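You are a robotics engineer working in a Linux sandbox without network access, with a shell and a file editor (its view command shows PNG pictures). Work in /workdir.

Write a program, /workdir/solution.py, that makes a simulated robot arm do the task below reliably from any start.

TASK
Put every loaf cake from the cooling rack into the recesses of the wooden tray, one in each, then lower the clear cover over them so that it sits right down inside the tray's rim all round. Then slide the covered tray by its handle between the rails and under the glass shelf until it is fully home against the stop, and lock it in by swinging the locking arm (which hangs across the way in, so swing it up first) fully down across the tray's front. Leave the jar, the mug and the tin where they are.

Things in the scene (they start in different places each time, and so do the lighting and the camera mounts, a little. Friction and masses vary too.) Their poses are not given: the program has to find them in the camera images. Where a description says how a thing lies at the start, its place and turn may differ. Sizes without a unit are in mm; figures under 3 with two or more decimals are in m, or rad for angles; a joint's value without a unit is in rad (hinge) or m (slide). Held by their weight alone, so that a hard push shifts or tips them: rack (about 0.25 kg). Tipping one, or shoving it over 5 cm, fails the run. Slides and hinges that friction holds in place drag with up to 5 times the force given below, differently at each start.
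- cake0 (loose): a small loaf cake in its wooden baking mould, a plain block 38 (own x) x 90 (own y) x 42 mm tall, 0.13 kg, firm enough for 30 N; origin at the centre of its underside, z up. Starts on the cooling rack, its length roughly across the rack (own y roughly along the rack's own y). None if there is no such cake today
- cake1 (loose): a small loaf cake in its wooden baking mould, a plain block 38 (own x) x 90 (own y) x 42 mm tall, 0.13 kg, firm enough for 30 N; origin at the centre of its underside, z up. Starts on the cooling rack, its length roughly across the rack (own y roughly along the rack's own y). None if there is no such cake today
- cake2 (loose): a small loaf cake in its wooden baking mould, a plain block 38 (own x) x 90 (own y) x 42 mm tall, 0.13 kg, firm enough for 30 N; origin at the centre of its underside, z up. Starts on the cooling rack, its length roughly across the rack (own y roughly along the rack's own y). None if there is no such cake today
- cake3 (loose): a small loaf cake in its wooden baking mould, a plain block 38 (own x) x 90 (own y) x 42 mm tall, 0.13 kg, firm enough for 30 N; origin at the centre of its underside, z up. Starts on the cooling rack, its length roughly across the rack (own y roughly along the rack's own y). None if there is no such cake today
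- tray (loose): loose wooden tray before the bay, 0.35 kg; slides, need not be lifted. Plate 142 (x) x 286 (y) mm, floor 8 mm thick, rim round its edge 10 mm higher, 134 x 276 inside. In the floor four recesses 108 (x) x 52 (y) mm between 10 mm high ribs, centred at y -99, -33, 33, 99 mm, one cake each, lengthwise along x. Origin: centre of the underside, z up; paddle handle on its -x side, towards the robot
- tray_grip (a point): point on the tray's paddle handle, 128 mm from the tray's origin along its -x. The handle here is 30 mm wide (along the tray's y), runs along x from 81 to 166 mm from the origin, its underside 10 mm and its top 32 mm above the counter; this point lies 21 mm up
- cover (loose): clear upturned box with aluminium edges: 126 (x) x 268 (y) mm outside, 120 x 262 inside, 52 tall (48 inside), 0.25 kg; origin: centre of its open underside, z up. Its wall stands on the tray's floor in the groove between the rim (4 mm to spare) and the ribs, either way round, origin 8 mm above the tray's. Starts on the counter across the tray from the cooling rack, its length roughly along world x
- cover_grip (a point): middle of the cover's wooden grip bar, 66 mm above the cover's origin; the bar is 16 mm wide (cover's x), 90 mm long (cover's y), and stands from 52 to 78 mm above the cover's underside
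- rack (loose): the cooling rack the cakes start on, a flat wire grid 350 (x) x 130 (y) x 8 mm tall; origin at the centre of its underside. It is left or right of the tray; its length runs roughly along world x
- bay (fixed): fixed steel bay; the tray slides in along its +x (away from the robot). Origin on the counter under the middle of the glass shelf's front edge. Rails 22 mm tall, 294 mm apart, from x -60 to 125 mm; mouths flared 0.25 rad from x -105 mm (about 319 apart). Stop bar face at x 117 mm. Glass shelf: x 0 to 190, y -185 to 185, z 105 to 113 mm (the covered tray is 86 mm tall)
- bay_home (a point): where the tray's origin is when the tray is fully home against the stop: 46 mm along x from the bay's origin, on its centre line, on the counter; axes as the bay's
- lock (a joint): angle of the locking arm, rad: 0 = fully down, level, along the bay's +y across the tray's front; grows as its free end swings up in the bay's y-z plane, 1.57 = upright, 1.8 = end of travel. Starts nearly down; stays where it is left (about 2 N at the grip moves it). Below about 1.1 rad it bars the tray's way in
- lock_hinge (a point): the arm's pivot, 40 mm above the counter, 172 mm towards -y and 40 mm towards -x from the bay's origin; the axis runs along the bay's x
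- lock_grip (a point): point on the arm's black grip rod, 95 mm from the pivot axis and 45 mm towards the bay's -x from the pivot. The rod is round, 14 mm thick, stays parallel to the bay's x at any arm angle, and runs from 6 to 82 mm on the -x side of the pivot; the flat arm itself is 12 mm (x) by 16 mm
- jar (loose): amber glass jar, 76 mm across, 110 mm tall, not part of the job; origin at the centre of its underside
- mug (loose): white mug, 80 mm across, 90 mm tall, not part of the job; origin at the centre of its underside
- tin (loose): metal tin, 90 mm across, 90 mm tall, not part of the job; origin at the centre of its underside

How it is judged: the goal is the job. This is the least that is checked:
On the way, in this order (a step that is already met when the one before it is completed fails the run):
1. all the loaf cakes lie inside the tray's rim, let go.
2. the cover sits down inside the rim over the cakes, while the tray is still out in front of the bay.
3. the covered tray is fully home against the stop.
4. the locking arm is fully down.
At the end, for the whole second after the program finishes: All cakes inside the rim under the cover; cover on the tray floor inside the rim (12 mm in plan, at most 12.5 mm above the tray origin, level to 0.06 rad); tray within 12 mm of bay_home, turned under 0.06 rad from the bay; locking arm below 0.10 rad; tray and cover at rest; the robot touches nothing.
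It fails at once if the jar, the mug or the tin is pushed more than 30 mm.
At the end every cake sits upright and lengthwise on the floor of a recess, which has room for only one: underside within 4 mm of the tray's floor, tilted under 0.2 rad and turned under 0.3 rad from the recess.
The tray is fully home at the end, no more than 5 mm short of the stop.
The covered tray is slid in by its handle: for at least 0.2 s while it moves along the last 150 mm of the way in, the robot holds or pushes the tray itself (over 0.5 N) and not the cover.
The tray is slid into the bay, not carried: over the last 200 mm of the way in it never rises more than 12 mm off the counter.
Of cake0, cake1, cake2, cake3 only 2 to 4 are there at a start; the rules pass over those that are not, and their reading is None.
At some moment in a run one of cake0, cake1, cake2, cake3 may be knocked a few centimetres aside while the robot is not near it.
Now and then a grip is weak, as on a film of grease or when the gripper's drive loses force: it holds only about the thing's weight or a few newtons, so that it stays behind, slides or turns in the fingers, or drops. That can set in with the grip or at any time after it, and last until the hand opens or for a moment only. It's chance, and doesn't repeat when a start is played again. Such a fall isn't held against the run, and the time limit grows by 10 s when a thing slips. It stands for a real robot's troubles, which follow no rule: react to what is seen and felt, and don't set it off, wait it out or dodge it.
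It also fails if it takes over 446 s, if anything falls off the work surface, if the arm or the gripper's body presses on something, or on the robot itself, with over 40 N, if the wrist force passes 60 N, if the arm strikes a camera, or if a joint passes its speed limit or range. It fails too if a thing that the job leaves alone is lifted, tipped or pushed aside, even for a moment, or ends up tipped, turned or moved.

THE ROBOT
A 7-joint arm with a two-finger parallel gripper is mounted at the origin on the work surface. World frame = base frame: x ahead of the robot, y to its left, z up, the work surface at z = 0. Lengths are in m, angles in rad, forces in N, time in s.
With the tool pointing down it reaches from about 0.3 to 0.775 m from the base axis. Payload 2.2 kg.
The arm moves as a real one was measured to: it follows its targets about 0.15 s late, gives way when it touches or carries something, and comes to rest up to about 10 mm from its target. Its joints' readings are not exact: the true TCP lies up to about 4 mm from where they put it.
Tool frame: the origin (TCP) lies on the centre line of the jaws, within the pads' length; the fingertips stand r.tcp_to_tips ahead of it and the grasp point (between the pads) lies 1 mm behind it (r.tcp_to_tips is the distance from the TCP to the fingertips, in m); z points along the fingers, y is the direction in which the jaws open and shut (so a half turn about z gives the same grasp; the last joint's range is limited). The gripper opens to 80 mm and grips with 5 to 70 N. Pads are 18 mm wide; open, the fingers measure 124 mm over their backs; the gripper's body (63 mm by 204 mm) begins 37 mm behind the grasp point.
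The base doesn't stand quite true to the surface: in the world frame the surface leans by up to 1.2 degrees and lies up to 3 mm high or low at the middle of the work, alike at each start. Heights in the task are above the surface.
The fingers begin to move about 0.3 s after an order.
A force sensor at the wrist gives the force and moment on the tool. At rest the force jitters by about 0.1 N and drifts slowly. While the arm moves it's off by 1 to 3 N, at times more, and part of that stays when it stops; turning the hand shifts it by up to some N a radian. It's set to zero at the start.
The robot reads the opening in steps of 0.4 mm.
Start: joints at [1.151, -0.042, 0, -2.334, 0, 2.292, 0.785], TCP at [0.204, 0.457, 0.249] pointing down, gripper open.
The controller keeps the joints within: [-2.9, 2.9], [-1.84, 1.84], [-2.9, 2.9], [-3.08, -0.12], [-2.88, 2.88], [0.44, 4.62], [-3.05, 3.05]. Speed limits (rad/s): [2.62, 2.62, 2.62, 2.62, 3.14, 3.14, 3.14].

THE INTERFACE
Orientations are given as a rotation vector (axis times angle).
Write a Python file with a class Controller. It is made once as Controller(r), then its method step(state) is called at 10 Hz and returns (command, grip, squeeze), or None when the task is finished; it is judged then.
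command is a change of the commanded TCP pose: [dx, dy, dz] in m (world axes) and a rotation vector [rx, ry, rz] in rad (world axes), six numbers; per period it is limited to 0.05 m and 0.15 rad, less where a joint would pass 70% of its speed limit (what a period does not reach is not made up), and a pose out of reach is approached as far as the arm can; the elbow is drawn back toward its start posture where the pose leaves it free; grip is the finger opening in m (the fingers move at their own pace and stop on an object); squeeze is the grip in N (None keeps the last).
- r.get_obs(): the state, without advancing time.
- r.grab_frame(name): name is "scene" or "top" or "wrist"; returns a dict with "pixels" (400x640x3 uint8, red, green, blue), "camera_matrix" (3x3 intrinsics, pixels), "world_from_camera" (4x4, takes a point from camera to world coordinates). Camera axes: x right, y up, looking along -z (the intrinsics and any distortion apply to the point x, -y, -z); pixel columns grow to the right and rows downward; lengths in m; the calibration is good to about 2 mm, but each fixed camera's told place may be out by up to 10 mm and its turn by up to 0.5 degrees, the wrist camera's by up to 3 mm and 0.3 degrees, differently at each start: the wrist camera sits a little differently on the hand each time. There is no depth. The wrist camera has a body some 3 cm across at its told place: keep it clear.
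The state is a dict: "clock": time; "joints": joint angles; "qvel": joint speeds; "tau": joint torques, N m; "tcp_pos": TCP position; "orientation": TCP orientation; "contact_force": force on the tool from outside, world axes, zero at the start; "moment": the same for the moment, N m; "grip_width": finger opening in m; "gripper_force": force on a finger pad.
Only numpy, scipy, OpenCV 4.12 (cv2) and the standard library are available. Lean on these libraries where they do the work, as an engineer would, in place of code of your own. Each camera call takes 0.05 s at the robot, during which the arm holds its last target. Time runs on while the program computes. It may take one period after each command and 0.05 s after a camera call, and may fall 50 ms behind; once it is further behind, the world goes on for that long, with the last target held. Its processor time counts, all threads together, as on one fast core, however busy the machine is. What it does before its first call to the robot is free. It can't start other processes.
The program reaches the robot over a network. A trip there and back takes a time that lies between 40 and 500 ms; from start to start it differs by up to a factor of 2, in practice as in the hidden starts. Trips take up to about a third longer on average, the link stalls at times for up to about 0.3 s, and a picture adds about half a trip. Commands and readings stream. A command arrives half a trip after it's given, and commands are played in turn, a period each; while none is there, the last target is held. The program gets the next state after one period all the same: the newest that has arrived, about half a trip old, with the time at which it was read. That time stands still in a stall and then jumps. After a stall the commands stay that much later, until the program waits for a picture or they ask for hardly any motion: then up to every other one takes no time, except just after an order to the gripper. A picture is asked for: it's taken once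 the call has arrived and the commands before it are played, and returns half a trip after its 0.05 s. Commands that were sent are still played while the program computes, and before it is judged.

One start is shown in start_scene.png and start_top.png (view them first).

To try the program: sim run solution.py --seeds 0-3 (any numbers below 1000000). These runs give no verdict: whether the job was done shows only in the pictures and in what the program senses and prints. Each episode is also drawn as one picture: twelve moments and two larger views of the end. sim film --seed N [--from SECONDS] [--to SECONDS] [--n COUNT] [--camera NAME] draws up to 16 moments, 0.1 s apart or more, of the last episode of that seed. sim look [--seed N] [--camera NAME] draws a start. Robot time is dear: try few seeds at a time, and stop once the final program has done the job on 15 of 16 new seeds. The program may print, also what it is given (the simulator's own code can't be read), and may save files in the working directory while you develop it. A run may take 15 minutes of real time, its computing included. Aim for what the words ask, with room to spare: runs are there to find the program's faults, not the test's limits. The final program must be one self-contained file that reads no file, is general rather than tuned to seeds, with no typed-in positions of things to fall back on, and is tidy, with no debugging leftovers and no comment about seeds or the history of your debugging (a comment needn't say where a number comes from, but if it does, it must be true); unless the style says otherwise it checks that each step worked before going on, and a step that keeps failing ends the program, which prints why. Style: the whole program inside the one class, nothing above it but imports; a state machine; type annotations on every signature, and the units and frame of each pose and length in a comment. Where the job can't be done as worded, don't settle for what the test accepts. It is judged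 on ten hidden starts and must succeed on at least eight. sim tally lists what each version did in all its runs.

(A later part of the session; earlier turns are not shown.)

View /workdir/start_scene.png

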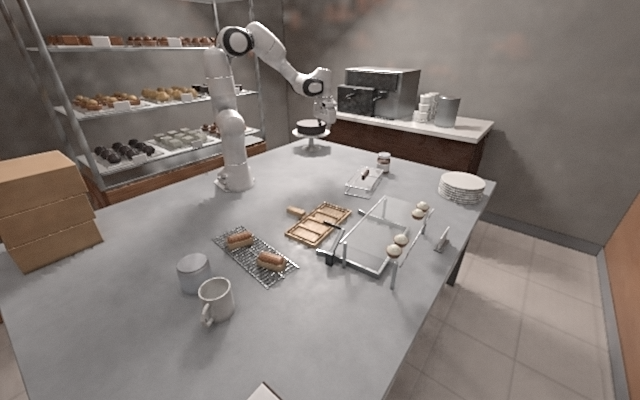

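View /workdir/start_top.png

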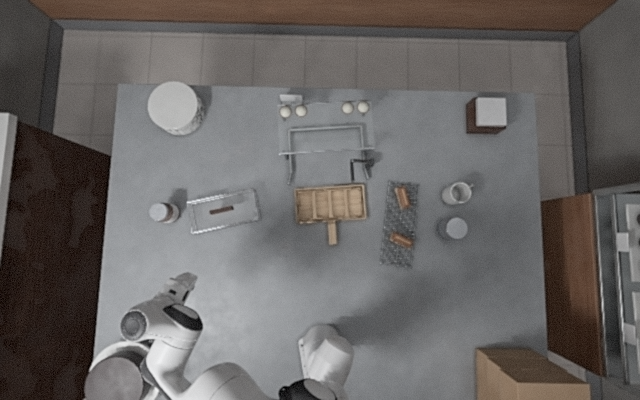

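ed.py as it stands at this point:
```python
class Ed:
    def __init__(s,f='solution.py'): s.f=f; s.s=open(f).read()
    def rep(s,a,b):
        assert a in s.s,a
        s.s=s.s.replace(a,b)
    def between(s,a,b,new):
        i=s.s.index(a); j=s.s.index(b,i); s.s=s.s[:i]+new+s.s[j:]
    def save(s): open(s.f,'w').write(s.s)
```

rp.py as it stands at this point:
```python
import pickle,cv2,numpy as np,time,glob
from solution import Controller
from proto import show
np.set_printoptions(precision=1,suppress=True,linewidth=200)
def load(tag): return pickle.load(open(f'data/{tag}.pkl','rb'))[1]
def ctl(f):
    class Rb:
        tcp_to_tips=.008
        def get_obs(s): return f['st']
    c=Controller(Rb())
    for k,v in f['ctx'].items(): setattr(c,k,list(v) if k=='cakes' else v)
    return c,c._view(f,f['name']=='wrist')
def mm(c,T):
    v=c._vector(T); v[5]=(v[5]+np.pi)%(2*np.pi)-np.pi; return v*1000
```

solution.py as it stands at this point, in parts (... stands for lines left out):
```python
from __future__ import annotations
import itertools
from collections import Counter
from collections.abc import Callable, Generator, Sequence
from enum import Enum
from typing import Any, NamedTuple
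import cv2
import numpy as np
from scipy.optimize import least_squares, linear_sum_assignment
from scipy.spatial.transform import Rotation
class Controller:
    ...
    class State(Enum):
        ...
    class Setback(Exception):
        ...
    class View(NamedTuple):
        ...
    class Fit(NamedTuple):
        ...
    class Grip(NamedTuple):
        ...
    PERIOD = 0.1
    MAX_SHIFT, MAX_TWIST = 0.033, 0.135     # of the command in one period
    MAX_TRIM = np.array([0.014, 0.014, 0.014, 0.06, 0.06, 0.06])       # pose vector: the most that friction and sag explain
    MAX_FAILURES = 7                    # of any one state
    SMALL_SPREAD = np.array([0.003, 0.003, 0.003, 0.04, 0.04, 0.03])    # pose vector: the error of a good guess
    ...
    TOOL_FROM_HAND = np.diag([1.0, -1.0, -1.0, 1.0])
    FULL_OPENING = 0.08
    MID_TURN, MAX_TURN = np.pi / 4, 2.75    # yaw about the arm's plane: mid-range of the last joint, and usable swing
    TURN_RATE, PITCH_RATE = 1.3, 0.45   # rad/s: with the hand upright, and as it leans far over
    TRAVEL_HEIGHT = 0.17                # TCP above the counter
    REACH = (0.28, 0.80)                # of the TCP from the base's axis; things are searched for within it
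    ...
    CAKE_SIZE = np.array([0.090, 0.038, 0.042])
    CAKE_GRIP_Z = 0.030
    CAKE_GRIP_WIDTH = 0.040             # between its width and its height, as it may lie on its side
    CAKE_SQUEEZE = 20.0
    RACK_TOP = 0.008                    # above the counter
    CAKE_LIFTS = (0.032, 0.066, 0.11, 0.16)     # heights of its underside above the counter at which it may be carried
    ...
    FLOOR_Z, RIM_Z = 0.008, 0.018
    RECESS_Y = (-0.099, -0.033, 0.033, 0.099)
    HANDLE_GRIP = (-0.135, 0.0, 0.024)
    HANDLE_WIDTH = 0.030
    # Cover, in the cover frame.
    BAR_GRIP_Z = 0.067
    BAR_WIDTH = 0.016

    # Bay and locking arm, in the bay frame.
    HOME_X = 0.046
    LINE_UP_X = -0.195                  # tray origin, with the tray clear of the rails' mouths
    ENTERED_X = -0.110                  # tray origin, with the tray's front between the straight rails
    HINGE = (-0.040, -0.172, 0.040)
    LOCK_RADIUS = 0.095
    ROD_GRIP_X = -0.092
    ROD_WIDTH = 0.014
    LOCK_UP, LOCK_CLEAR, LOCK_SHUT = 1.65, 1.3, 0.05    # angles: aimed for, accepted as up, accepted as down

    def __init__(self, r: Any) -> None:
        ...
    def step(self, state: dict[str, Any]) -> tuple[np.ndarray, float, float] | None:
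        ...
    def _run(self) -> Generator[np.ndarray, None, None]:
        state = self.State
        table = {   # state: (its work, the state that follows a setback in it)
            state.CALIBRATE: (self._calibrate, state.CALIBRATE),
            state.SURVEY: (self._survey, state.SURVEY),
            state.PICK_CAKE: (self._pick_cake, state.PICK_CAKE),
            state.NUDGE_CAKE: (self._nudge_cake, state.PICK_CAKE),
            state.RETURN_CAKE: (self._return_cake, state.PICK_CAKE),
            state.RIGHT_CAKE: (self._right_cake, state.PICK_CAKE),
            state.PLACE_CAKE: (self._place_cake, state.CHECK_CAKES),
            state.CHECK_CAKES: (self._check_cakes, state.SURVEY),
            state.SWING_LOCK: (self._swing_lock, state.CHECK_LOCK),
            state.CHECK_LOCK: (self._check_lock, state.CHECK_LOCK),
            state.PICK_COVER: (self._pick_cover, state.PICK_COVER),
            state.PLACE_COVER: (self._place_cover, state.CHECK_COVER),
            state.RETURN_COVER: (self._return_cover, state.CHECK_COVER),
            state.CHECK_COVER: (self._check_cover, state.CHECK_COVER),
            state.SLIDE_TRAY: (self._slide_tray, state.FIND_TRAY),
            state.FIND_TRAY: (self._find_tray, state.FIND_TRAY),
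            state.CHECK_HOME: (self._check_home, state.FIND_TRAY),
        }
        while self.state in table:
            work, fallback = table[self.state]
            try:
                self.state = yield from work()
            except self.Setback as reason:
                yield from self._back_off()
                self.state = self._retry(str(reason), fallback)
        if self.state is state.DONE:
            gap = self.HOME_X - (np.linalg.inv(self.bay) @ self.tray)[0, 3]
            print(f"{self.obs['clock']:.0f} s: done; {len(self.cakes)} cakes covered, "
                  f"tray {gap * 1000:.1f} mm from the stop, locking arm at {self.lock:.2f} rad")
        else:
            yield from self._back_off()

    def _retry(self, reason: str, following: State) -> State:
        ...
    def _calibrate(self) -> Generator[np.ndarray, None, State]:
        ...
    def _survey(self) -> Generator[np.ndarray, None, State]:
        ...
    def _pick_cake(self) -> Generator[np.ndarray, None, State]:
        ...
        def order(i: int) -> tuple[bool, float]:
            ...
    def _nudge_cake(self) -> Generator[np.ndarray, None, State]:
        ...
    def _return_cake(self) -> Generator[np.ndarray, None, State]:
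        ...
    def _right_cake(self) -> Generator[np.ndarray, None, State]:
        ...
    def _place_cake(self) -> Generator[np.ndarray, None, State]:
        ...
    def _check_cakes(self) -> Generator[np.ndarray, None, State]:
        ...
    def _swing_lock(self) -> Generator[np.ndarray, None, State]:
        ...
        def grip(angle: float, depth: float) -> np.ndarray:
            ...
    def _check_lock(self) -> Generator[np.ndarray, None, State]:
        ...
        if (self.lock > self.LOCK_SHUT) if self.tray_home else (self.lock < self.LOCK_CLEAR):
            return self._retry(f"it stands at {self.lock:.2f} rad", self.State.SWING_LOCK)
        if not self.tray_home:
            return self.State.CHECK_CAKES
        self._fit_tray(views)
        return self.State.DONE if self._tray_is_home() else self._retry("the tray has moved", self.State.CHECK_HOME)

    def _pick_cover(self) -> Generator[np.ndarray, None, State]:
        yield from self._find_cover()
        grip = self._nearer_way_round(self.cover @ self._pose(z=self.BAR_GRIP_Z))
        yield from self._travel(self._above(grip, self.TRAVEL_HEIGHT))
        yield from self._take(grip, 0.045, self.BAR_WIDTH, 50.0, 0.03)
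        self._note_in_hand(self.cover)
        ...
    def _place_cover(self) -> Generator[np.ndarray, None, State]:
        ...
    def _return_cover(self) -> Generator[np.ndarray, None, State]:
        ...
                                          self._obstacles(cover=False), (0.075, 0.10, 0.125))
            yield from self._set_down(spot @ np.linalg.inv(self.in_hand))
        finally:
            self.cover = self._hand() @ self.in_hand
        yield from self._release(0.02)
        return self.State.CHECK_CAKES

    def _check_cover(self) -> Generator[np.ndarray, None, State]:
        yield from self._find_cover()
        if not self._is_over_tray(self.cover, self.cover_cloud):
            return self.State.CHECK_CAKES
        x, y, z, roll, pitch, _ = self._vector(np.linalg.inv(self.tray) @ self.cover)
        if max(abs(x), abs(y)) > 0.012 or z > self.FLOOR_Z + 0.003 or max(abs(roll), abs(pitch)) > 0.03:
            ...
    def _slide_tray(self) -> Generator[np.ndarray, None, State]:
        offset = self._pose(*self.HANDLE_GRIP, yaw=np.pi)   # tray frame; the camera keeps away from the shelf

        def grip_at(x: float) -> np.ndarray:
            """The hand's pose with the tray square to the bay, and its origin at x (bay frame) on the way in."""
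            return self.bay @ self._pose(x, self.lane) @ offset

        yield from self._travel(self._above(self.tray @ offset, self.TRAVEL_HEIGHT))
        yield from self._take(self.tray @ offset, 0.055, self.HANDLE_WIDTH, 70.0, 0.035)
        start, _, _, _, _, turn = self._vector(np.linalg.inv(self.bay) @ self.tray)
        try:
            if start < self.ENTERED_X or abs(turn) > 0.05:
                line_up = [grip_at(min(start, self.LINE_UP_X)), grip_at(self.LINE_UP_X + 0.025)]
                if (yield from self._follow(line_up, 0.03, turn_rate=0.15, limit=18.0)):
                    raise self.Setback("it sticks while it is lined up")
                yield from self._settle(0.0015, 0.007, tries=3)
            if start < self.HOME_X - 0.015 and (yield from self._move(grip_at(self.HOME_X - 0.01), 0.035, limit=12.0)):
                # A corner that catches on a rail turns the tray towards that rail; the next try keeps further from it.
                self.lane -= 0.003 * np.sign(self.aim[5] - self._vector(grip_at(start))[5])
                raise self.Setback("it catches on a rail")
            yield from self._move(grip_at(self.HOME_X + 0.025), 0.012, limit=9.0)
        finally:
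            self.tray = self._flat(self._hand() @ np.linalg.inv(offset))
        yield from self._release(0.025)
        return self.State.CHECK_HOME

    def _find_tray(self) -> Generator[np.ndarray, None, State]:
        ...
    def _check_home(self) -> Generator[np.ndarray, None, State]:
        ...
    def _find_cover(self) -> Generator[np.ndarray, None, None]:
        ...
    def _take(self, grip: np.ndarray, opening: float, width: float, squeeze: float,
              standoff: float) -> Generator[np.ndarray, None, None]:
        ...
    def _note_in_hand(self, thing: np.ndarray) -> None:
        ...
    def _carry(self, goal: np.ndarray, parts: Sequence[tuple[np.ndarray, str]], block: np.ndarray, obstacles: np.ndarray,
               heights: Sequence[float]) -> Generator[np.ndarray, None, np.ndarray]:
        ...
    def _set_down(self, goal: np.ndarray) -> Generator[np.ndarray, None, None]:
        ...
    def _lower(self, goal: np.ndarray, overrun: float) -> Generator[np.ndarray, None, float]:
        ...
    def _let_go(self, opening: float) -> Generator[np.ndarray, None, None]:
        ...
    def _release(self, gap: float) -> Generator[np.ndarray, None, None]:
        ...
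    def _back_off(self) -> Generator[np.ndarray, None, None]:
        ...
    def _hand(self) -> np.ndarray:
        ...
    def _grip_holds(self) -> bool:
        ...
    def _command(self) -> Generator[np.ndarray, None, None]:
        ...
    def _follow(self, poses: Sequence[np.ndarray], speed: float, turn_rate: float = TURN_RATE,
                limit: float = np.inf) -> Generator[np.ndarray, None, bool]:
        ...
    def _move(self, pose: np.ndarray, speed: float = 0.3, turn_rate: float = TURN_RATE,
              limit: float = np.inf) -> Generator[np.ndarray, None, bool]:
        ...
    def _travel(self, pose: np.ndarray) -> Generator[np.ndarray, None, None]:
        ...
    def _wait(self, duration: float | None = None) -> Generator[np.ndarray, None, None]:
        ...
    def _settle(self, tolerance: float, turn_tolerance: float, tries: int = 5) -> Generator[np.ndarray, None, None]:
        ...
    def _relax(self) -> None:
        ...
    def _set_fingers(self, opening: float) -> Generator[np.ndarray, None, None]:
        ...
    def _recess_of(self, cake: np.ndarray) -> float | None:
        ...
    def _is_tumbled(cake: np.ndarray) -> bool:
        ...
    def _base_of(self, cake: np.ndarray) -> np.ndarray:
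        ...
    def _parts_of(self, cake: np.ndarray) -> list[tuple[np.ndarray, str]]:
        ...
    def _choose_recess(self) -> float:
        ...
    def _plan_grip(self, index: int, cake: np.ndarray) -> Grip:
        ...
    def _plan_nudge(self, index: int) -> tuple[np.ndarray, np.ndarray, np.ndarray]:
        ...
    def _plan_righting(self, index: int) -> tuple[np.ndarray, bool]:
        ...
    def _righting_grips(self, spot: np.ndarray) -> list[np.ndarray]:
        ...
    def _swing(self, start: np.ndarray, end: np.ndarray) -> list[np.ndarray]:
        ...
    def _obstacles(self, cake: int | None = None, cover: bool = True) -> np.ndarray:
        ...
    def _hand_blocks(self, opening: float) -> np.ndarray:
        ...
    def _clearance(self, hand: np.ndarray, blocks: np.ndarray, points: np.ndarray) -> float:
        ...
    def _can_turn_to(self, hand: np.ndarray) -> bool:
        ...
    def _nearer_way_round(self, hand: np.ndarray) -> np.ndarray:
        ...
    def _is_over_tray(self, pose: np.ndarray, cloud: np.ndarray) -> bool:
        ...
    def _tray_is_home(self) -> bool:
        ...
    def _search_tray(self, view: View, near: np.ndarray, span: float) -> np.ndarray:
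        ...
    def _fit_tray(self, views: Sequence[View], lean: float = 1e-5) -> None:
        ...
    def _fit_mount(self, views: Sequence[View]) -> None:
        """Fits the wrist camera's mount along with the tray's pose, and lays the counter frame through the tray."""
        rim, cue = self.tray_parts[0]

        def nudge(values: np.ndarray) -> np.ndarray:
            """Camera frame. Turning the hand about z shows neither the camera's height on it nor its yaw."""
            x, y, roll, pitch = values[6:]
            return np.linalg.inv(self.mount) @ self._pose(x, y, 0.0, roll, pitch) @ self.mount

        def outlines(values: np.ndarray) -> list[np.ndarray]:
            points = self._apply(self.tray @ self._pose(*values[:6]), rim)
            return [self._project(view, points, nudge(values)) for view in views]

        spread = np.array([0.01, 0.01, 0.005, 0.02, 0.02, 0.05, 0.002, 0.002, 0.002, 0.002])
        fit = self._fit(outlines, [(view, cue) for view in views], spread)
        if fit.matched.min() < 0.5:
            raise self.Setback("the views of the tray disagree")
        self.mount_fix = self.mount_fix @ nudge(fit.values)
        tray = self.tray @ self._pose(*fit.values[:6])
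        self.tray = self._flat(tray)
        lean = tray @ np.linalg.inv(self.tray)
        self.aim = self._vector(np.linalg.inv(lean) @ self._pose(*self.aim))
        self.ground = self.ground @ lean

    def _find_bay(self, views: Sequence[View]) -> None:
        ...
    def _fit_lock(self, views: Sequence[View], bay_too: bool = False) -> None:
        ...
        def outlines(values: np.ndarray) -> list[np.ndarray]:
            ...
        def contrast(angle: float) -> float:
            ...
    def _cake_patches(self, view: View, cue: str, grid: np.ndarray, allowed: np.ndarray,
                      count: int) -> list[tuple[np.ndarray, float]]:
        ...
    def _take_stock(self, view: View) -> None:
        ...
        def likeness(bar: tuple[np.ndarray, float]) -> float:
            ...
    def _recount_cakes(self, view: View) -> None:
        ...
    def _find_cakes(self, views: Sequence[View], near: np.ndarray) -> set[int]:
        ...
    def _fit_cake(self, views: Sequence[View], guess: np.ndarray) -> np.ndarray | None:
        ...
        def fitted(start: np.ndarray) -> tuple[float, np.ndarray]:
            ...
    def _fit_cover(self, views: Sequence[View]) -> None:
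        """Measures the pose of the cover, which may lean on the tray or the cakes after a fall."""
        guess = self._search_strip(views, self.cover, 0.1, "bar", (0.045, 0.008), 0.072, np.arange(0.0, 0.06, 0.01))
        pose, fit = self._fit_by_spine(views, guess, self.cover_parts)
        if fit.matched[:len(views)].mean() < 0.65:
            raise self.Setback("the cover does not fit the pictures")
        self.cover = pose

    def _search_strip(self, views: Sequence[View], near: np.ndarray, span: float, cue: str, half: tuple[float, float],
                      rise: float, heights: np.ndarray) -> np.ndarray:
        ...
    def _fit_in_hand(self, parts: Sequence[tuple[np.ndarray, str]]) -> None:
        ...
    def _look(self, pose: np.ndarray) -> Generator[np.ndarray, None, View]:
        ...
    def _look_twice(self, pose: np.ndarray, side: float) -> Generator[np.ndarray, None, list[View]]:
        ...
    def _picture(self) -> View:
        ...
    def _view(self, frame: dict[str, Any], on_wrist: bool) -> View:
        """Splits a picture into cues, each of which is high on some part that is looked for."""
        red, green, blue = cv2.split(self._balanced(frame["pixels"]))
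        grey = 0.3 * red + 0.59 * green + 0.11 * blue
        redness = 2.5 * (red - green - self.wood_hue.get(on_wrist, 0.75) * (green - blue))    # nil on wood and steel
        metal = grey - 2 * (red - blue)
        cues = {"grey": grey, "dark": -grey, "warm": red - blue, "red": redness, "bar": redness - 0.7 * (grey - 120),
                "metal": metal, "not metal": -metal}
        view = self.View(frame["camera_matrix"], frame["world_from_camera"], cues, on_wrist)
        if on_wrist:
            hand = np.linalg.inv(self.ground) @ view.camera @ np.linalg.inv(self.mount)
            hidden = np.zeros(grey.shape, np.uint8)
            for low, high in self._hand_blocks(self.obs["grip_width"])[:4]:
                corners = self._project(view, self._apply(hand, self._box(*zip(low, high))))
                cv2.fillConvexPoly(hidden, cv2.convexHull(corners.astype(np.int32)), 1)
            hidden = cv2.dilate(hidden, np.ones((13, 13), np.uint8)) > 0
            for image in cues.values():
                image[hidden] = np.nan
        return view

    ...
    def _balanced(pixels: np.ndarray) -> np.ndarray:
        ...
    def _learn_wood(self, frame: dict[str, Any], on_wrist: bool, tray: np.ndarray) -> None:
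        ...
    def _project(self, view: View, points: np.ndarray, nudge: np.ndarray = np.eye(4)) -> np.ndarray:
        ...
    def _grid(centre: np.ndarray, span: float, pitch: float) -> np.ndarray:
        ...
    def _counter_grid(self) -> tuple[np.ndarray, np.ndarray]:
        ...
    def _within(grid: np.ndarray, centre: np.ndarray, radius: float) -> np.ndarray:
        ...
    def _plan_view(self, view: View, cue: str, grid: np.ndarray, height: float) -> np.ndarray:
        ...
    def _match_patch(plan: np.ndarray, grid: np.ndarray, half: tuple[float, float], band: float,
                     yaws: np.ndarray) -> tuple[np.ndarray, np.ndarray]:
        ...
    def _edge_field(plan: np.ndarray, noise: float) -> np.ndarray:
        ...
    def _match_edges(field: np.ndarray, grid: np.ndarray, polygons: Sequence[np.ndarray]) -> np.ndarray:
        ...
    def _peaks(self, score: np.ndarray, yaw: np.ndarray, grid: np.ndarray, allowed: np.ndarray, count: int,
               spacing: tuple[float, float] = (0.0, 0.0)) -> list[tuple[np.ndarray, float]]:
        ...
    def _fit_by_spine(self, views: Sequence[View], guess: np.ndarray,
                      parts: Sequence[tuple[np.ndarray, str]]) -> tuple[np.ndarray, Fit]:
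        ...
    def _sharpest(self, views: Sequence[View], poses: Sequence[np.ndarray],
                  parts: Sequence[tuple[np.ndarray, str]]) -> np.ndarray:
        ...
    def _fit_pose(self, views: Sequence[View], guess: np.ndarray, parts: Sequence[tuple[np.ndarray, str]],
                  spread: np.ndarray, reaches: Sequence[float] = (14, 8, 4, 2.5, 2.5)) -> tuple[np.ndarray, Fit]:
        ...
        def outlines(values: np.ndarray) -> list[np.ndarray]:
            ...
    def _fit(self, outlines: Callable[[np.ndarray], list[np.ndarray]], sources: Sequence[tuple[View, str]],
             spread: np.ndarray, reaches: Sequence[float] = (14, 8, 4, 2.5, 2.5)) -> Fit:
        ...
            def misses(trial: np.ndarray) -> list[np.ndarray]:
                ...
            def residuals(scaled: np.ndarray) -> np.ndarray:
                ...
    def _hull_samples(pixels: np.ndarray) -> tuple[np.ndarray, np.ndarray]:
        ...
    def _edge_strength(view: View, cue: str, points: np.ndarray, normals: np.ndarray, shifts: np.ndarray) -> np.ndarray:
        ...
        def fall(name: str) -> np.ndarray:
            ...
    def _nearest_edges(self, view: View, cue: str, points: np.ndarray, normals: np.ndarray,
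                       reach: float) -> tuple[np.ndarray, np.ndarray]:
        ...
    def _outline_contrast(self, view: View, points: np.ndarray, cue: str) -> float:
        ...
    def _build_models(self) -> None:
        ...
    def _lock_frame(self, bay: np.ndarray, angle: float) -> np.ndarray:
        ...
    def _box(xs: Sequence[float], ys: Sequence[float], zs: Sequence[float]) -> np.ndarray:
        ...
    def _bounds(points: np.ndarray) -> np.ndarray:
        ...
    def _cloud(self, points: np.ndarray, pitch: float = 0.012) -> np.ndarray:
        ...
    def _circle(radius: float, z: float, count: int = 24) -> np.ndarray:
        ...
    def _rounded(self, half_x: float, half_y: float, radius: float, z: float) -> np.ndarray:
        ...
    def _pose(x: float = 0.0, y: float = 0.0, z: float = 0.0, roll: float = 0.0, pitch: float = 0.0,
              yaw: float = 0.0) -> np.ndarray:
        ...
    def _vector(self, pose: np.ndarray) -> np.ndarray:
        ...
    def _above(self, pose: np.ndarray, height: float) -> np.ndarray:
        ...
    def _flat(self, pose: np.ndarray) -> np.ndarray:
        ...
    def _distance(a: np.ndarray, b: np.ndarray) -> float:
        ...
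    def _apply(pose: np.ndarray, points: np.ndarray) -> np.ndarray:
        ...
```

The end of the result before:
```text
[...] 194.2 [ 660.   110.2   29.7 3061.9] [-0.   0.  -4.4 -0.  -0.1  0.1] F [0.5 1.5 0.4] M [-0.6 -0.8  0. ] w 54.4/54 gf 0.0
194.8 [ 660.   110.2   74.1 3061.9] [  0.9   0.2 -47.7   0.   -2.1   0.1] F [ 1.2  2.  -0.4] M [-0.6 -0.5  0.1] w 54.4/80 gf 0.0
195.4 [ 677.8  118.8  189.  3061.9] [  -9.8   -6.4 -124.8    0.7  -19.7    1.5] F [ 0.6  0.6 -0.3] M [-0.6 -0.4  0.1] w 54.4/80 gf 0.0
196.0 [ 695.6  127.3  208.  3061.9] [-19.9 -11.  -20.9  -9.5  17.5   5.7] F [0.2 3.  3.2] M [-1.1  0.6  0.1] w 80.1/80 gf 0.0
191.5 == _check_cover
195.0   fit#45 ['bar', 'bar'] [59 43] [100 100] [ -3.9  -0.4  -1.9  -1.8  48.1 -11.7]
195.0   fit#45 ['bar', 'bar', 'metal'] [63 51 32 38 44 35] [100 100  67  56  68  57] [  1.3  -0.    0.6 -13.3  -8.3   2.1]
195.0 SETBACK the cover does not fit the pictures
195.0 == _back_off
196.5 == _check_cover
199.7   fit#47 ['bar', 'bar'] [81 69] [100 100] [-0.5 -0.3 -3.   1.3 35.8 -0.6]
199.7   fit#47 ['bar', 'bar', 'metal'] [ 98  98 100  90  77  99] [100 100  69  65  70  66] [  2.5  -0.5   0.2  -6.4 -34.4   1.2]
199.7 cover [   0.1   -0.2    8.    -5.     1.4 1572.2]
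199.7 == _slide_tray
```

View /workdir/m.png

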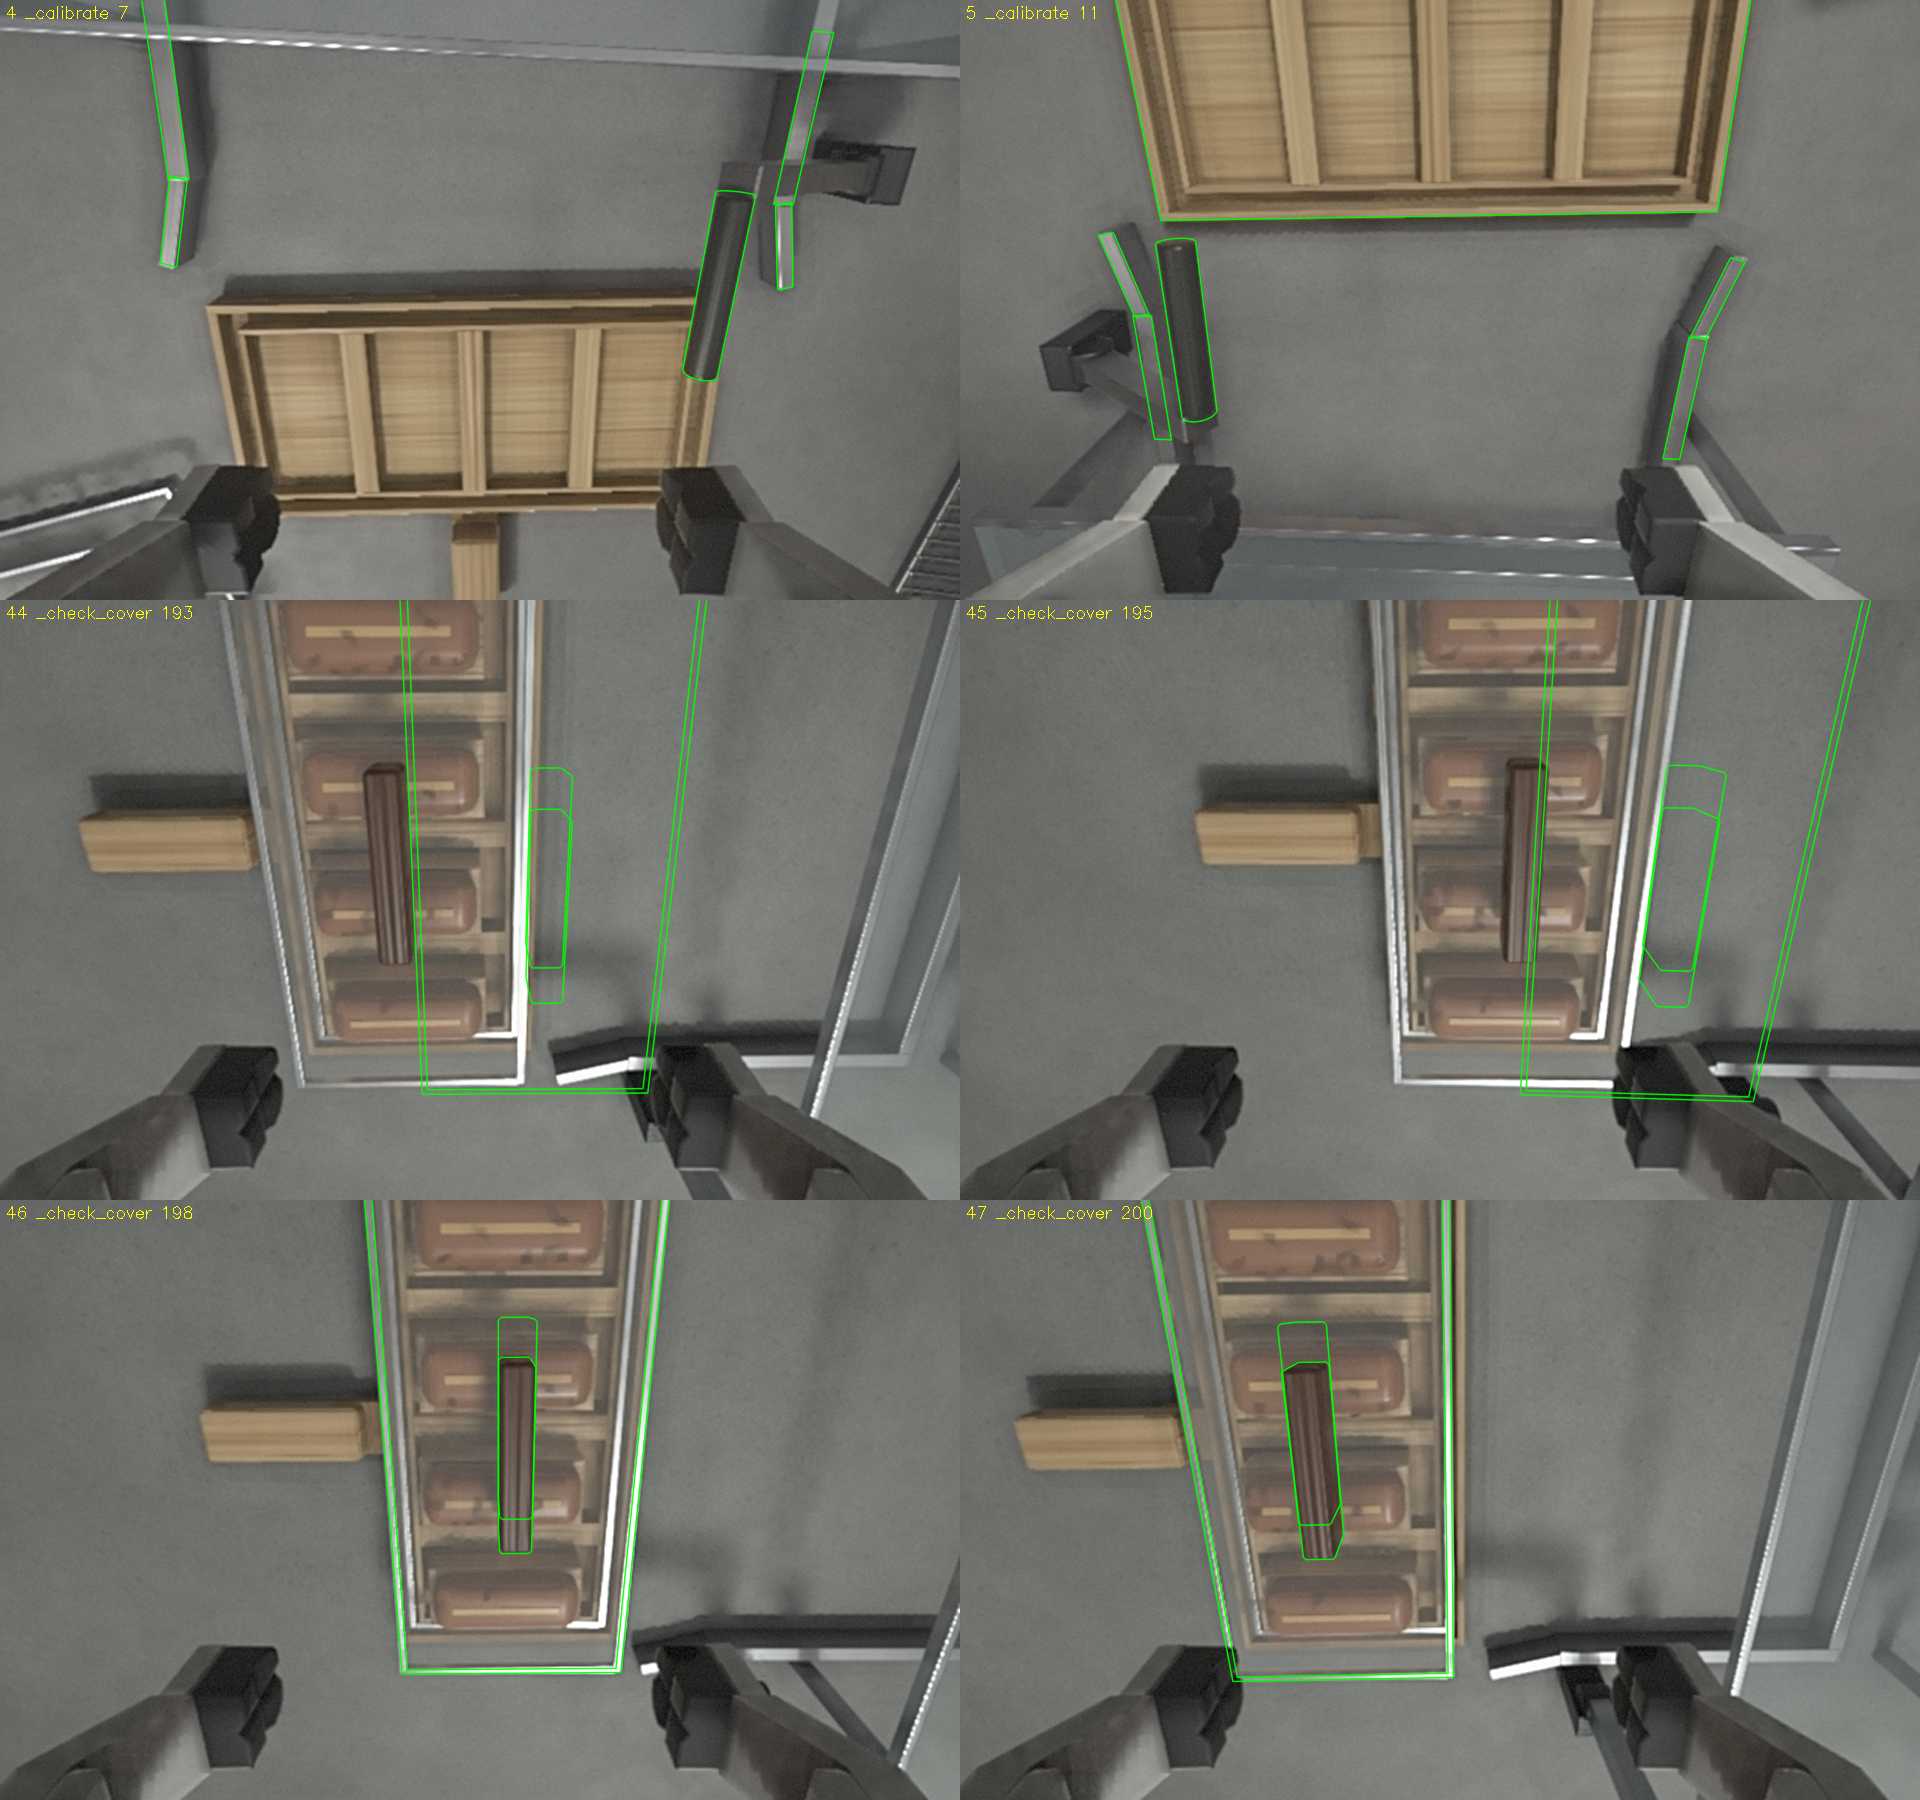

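```bash
cd /workdir && cat > e9.py <<'E'
from ed import Ed
e=Ed()
e.between('''        yield from self._travel(self._above(self.tray @ offset''','''        finally:
            self.tray = self._flat(''','''        def push_to(x: float, speed: float) -> Generator[np.ndarray, None, None]:
            if (yield from self._move(grip_at(x), speed, limit=12.0)):
                # A corner that catches on a rail turns the tray towards that rail; the next try keeps further from it.
                self.lane -= 0.002 * np.sign(self.aim[5] - self._vector(grip_at(x))[5])
                raise self.Setback("it catches on a rail")

        yield from self._travel(self._above(self.tray @ offset, self.TRAVEL_HEIGHT))
        yield from self._take(self.tray @ offset, 0.055, self.HANDLE_WIDTH, 70.0, 0.035)
        start, _, _, _, _, turn = self._vector(np.linalg.inv(self.bay) @ self.tray)
        try:
            if start < self.THROAT_X + 0.02 or abs(turn) > 0.05:
                if (yield from self._move(grip_at(min(start, self.LINE_UP_X)), 0.03, turn_rate=0.15, limit=18.0)):
                    raise self.Setback("it sticks while it is lined up")
                for short in (0.045, 0.030, 0.018, 0.008):      # friction shifts as it slides, so steer after each short push
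                    yield from push_to(self.THROAT_X - short, 0.03)
                    yield from self._wait()
                    self.trim += (self.aim - self._vector(self._hand())) * (0.0, 0.8, 0.0, 0.0, 0.0, 0.8)
            if start < self.HOME_X - 0.015:
                yield from push_to(self.HOME_X - 0.01, 0.035)
            yield from self._move(grip_at(self.HOME_X + 0.025), 0.012, limit=9.0)
''')
e.rep('''    ENTERED_X = -0.110                  # tray origin, with the tray's front between the straight rails
''','''    THROAT_X = -0.131                   # tray origin, as the tray's front reaches the straight rails
''')
e.rep('''        guess = self._search_strip(views, self.cover, 0.1, "bar", (0.045, 0.008), 0.072, np.arange(0.0, 0.06, 0.01))
        pose, fit = self._fit_by_spine(views, guess, self.cover_parts)
''','''        found = self._search_strip(views, self.cover, 0.1, "bar", (0.045, 0.008), 0.072, np.arange(0.0, 0.06, 0.01))
        fits = [self._fit_by_spine(views, guess, self.cover_parts) for guess in (self.cover, found)]
        pose, fit = max(fits, key=lambda option: option[1].matched.mean())
''')
e.rep('''        cues = {"grey": grey, "dark": -grey, "warm": red - blue, "red": redness, "bar": redness - 0.7 * (grey - 120),
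                "metal": metal, "not metal": -metal}
''','''        bar = redness - 0.7 * (np.minimum(grey, 170) - 120)     # capped, or the ground beside a glint would seem dark
        cues = {"grey": grey, "dark": -grey, "warm": red - blue, "red": redness, "bar": bar, "metal": metal, "not metal": -metal}
''')
e.rep('''"red": redness, "bar": bar, "metal": metal, "not metal": -metal}''','''"red": redness, "bar": bar,
                "metal": metal, "not metal": -metal}''')
e.save()
E
python3 e9.py; cat > t15.py <<'E'
from rp import *
import sys
for tag in sys.argv[1:]:
  F=load(tag)
  for i in range(len(F)-1):
    f,g=F[i],F[i+1]
    if f.get('cur') in('_check_cover','_pick_cover') and g.get('cur')==f['cur'] and g['st']['clock']-f['st']['clock']<2.3:
        c,v=ctl(f); c.obs=g['st']; w=c._view(g,True); o=c._fit_by_spine; rec=[]
        def spy(*a):
            r=o(*a); rec.append((r[1].matched.reshape(3,2).mean(1)*100).astype(int)); return r
        c._fit_by_spine=spy
        try: c._fit_cover([v,w]); print(tag,i,f['cur'],mm(c,np.linalg.inv(c.tray)@c.cover),*rec)
        except Exception as e: print(tag,i,e,*rec)
E
python3 t15.py 385238 003993 627623 472554 694106 485152 656718 658341 563096
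```

```text
385238 39 _pick_cover [ -65.3 -342.9    0.1   -3.4    2.  1613.9] [97 93 94] [97 93 94]
385238 44 _check_cover [   0.     0.     7.8   -4.5    2.4 1571.8] [98 91 91] [98 91 90]
385238 46 _check_cover [   0.1   -0.2    8.    -5.1    1.4 1572.1] [98 95 88] [98 95 88]
003993 28 _pick_cover [-150.9  307.9    0.5    2.1    0.6 1843.5] [89 99 96] [89 99 96]
003993 33 _check_cover [  -1.3   -0.1    8.1    0.9    2.  1568.1] [ 86  97 100] [ 86  97 100]
627623 31 _pick_cover [ -69.  -358.2    1.1    6.7   -1.8 1768.4] [95 94 97] [95 94 97]
627623 34 _check_cover [  -8.2   15.6   18.     4.2    1.6 1628. ] [36 28 37] [84 96 98]
627623 36 _pick_cover [  -8.2   15.7   18.     3.6    1.4 1628.1] [92 93 99] [92 93 99]
627623 41 _pick_cover [ -71.9 -353.2    1.3    1.4    0.5 1753. ] [93 93 99] [93 93 98]
627623 46 _check_cover [  -1.6    0.6    8.4    3.3    2.4 1569.3] [99 98 90] [99 98 90]
627623 48 _pick_cover [  -1.8    0.3    8.     4.8    1.7 1569. ] [89 54 56] [ 93  90 100]
627623 53 _pick_cover [ -74.  -353.1    1.2    7.    -0.2 1753.2] [93 90 98] [93 91 99]
627623 58 _check_cover [  -2.6    0.4    8.     5.9    0.7 1569.2] [96 88 82] [96 88 82]
472554 35 _pick_cover [ -99.4 -315.9   -0.3   -2.2   -3.8 1395.1] [96 98 99] [96 98 99]
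472554 37 _pick_cover [-100.3 -316.    -0.4   -4.5   -3.1 1398. ] [ 97 100 100] [ 97 100 100]
472554 40 _check_cover [   3.     1.9    7.9   -4.9   -3.5 1565.6] [38 41 31] [91 98 95]
694106 41 _pick_cover [-104.6 -429.9    0.5   -6.1   -0.9 1217.2] [ 92 100 100] [ 93 100 100]
694106 46 _check_cover [  -0.8    0.9    8.1   -1.9   -1.8 1568.9] [90 95 99] [89 95 99]
485152 50 _pick_cover [ -29.6 -352.2    0.8   -5.6    2.7 1519.2] [ 97  99 100] [ 97  99 100]
485152 55 _check_cover [  -0.7    0.1    8.2   -3.3    1.9 1566.2] [ 90  98 100] [ 90  98 100]
656718 37 _pick_cover [-161.4  254.3   -0.3   -1.9   -0.1 1402.1] [84 98 93] [84 99 93]
656718 42 _check_cover [  -1.4   -0.     8.    -3.6    0.2 1570. ] [ 87 100  99] [ 87 100  99]
658341 39 _pick_cover [ -95.7 -475.2    1.2   -7.2    3.  1577.8] [88 99 94] [88 99 94]
658341 44 _check_cover [  -0.4    0.3    8.2   -4.8    0.2 1569.6] [84 98 99] [84 98 99]
563096 43 _pick_cover [ -14.4  312.3    0.6   -1.1   -1.5 1634. ] [100  96  98] [100  96  98]
563096 48 _check_cover [  -0.2    0.7    7.9   -1.9   -2.8 1572. ] [93 96 99] [93 96 99]
```

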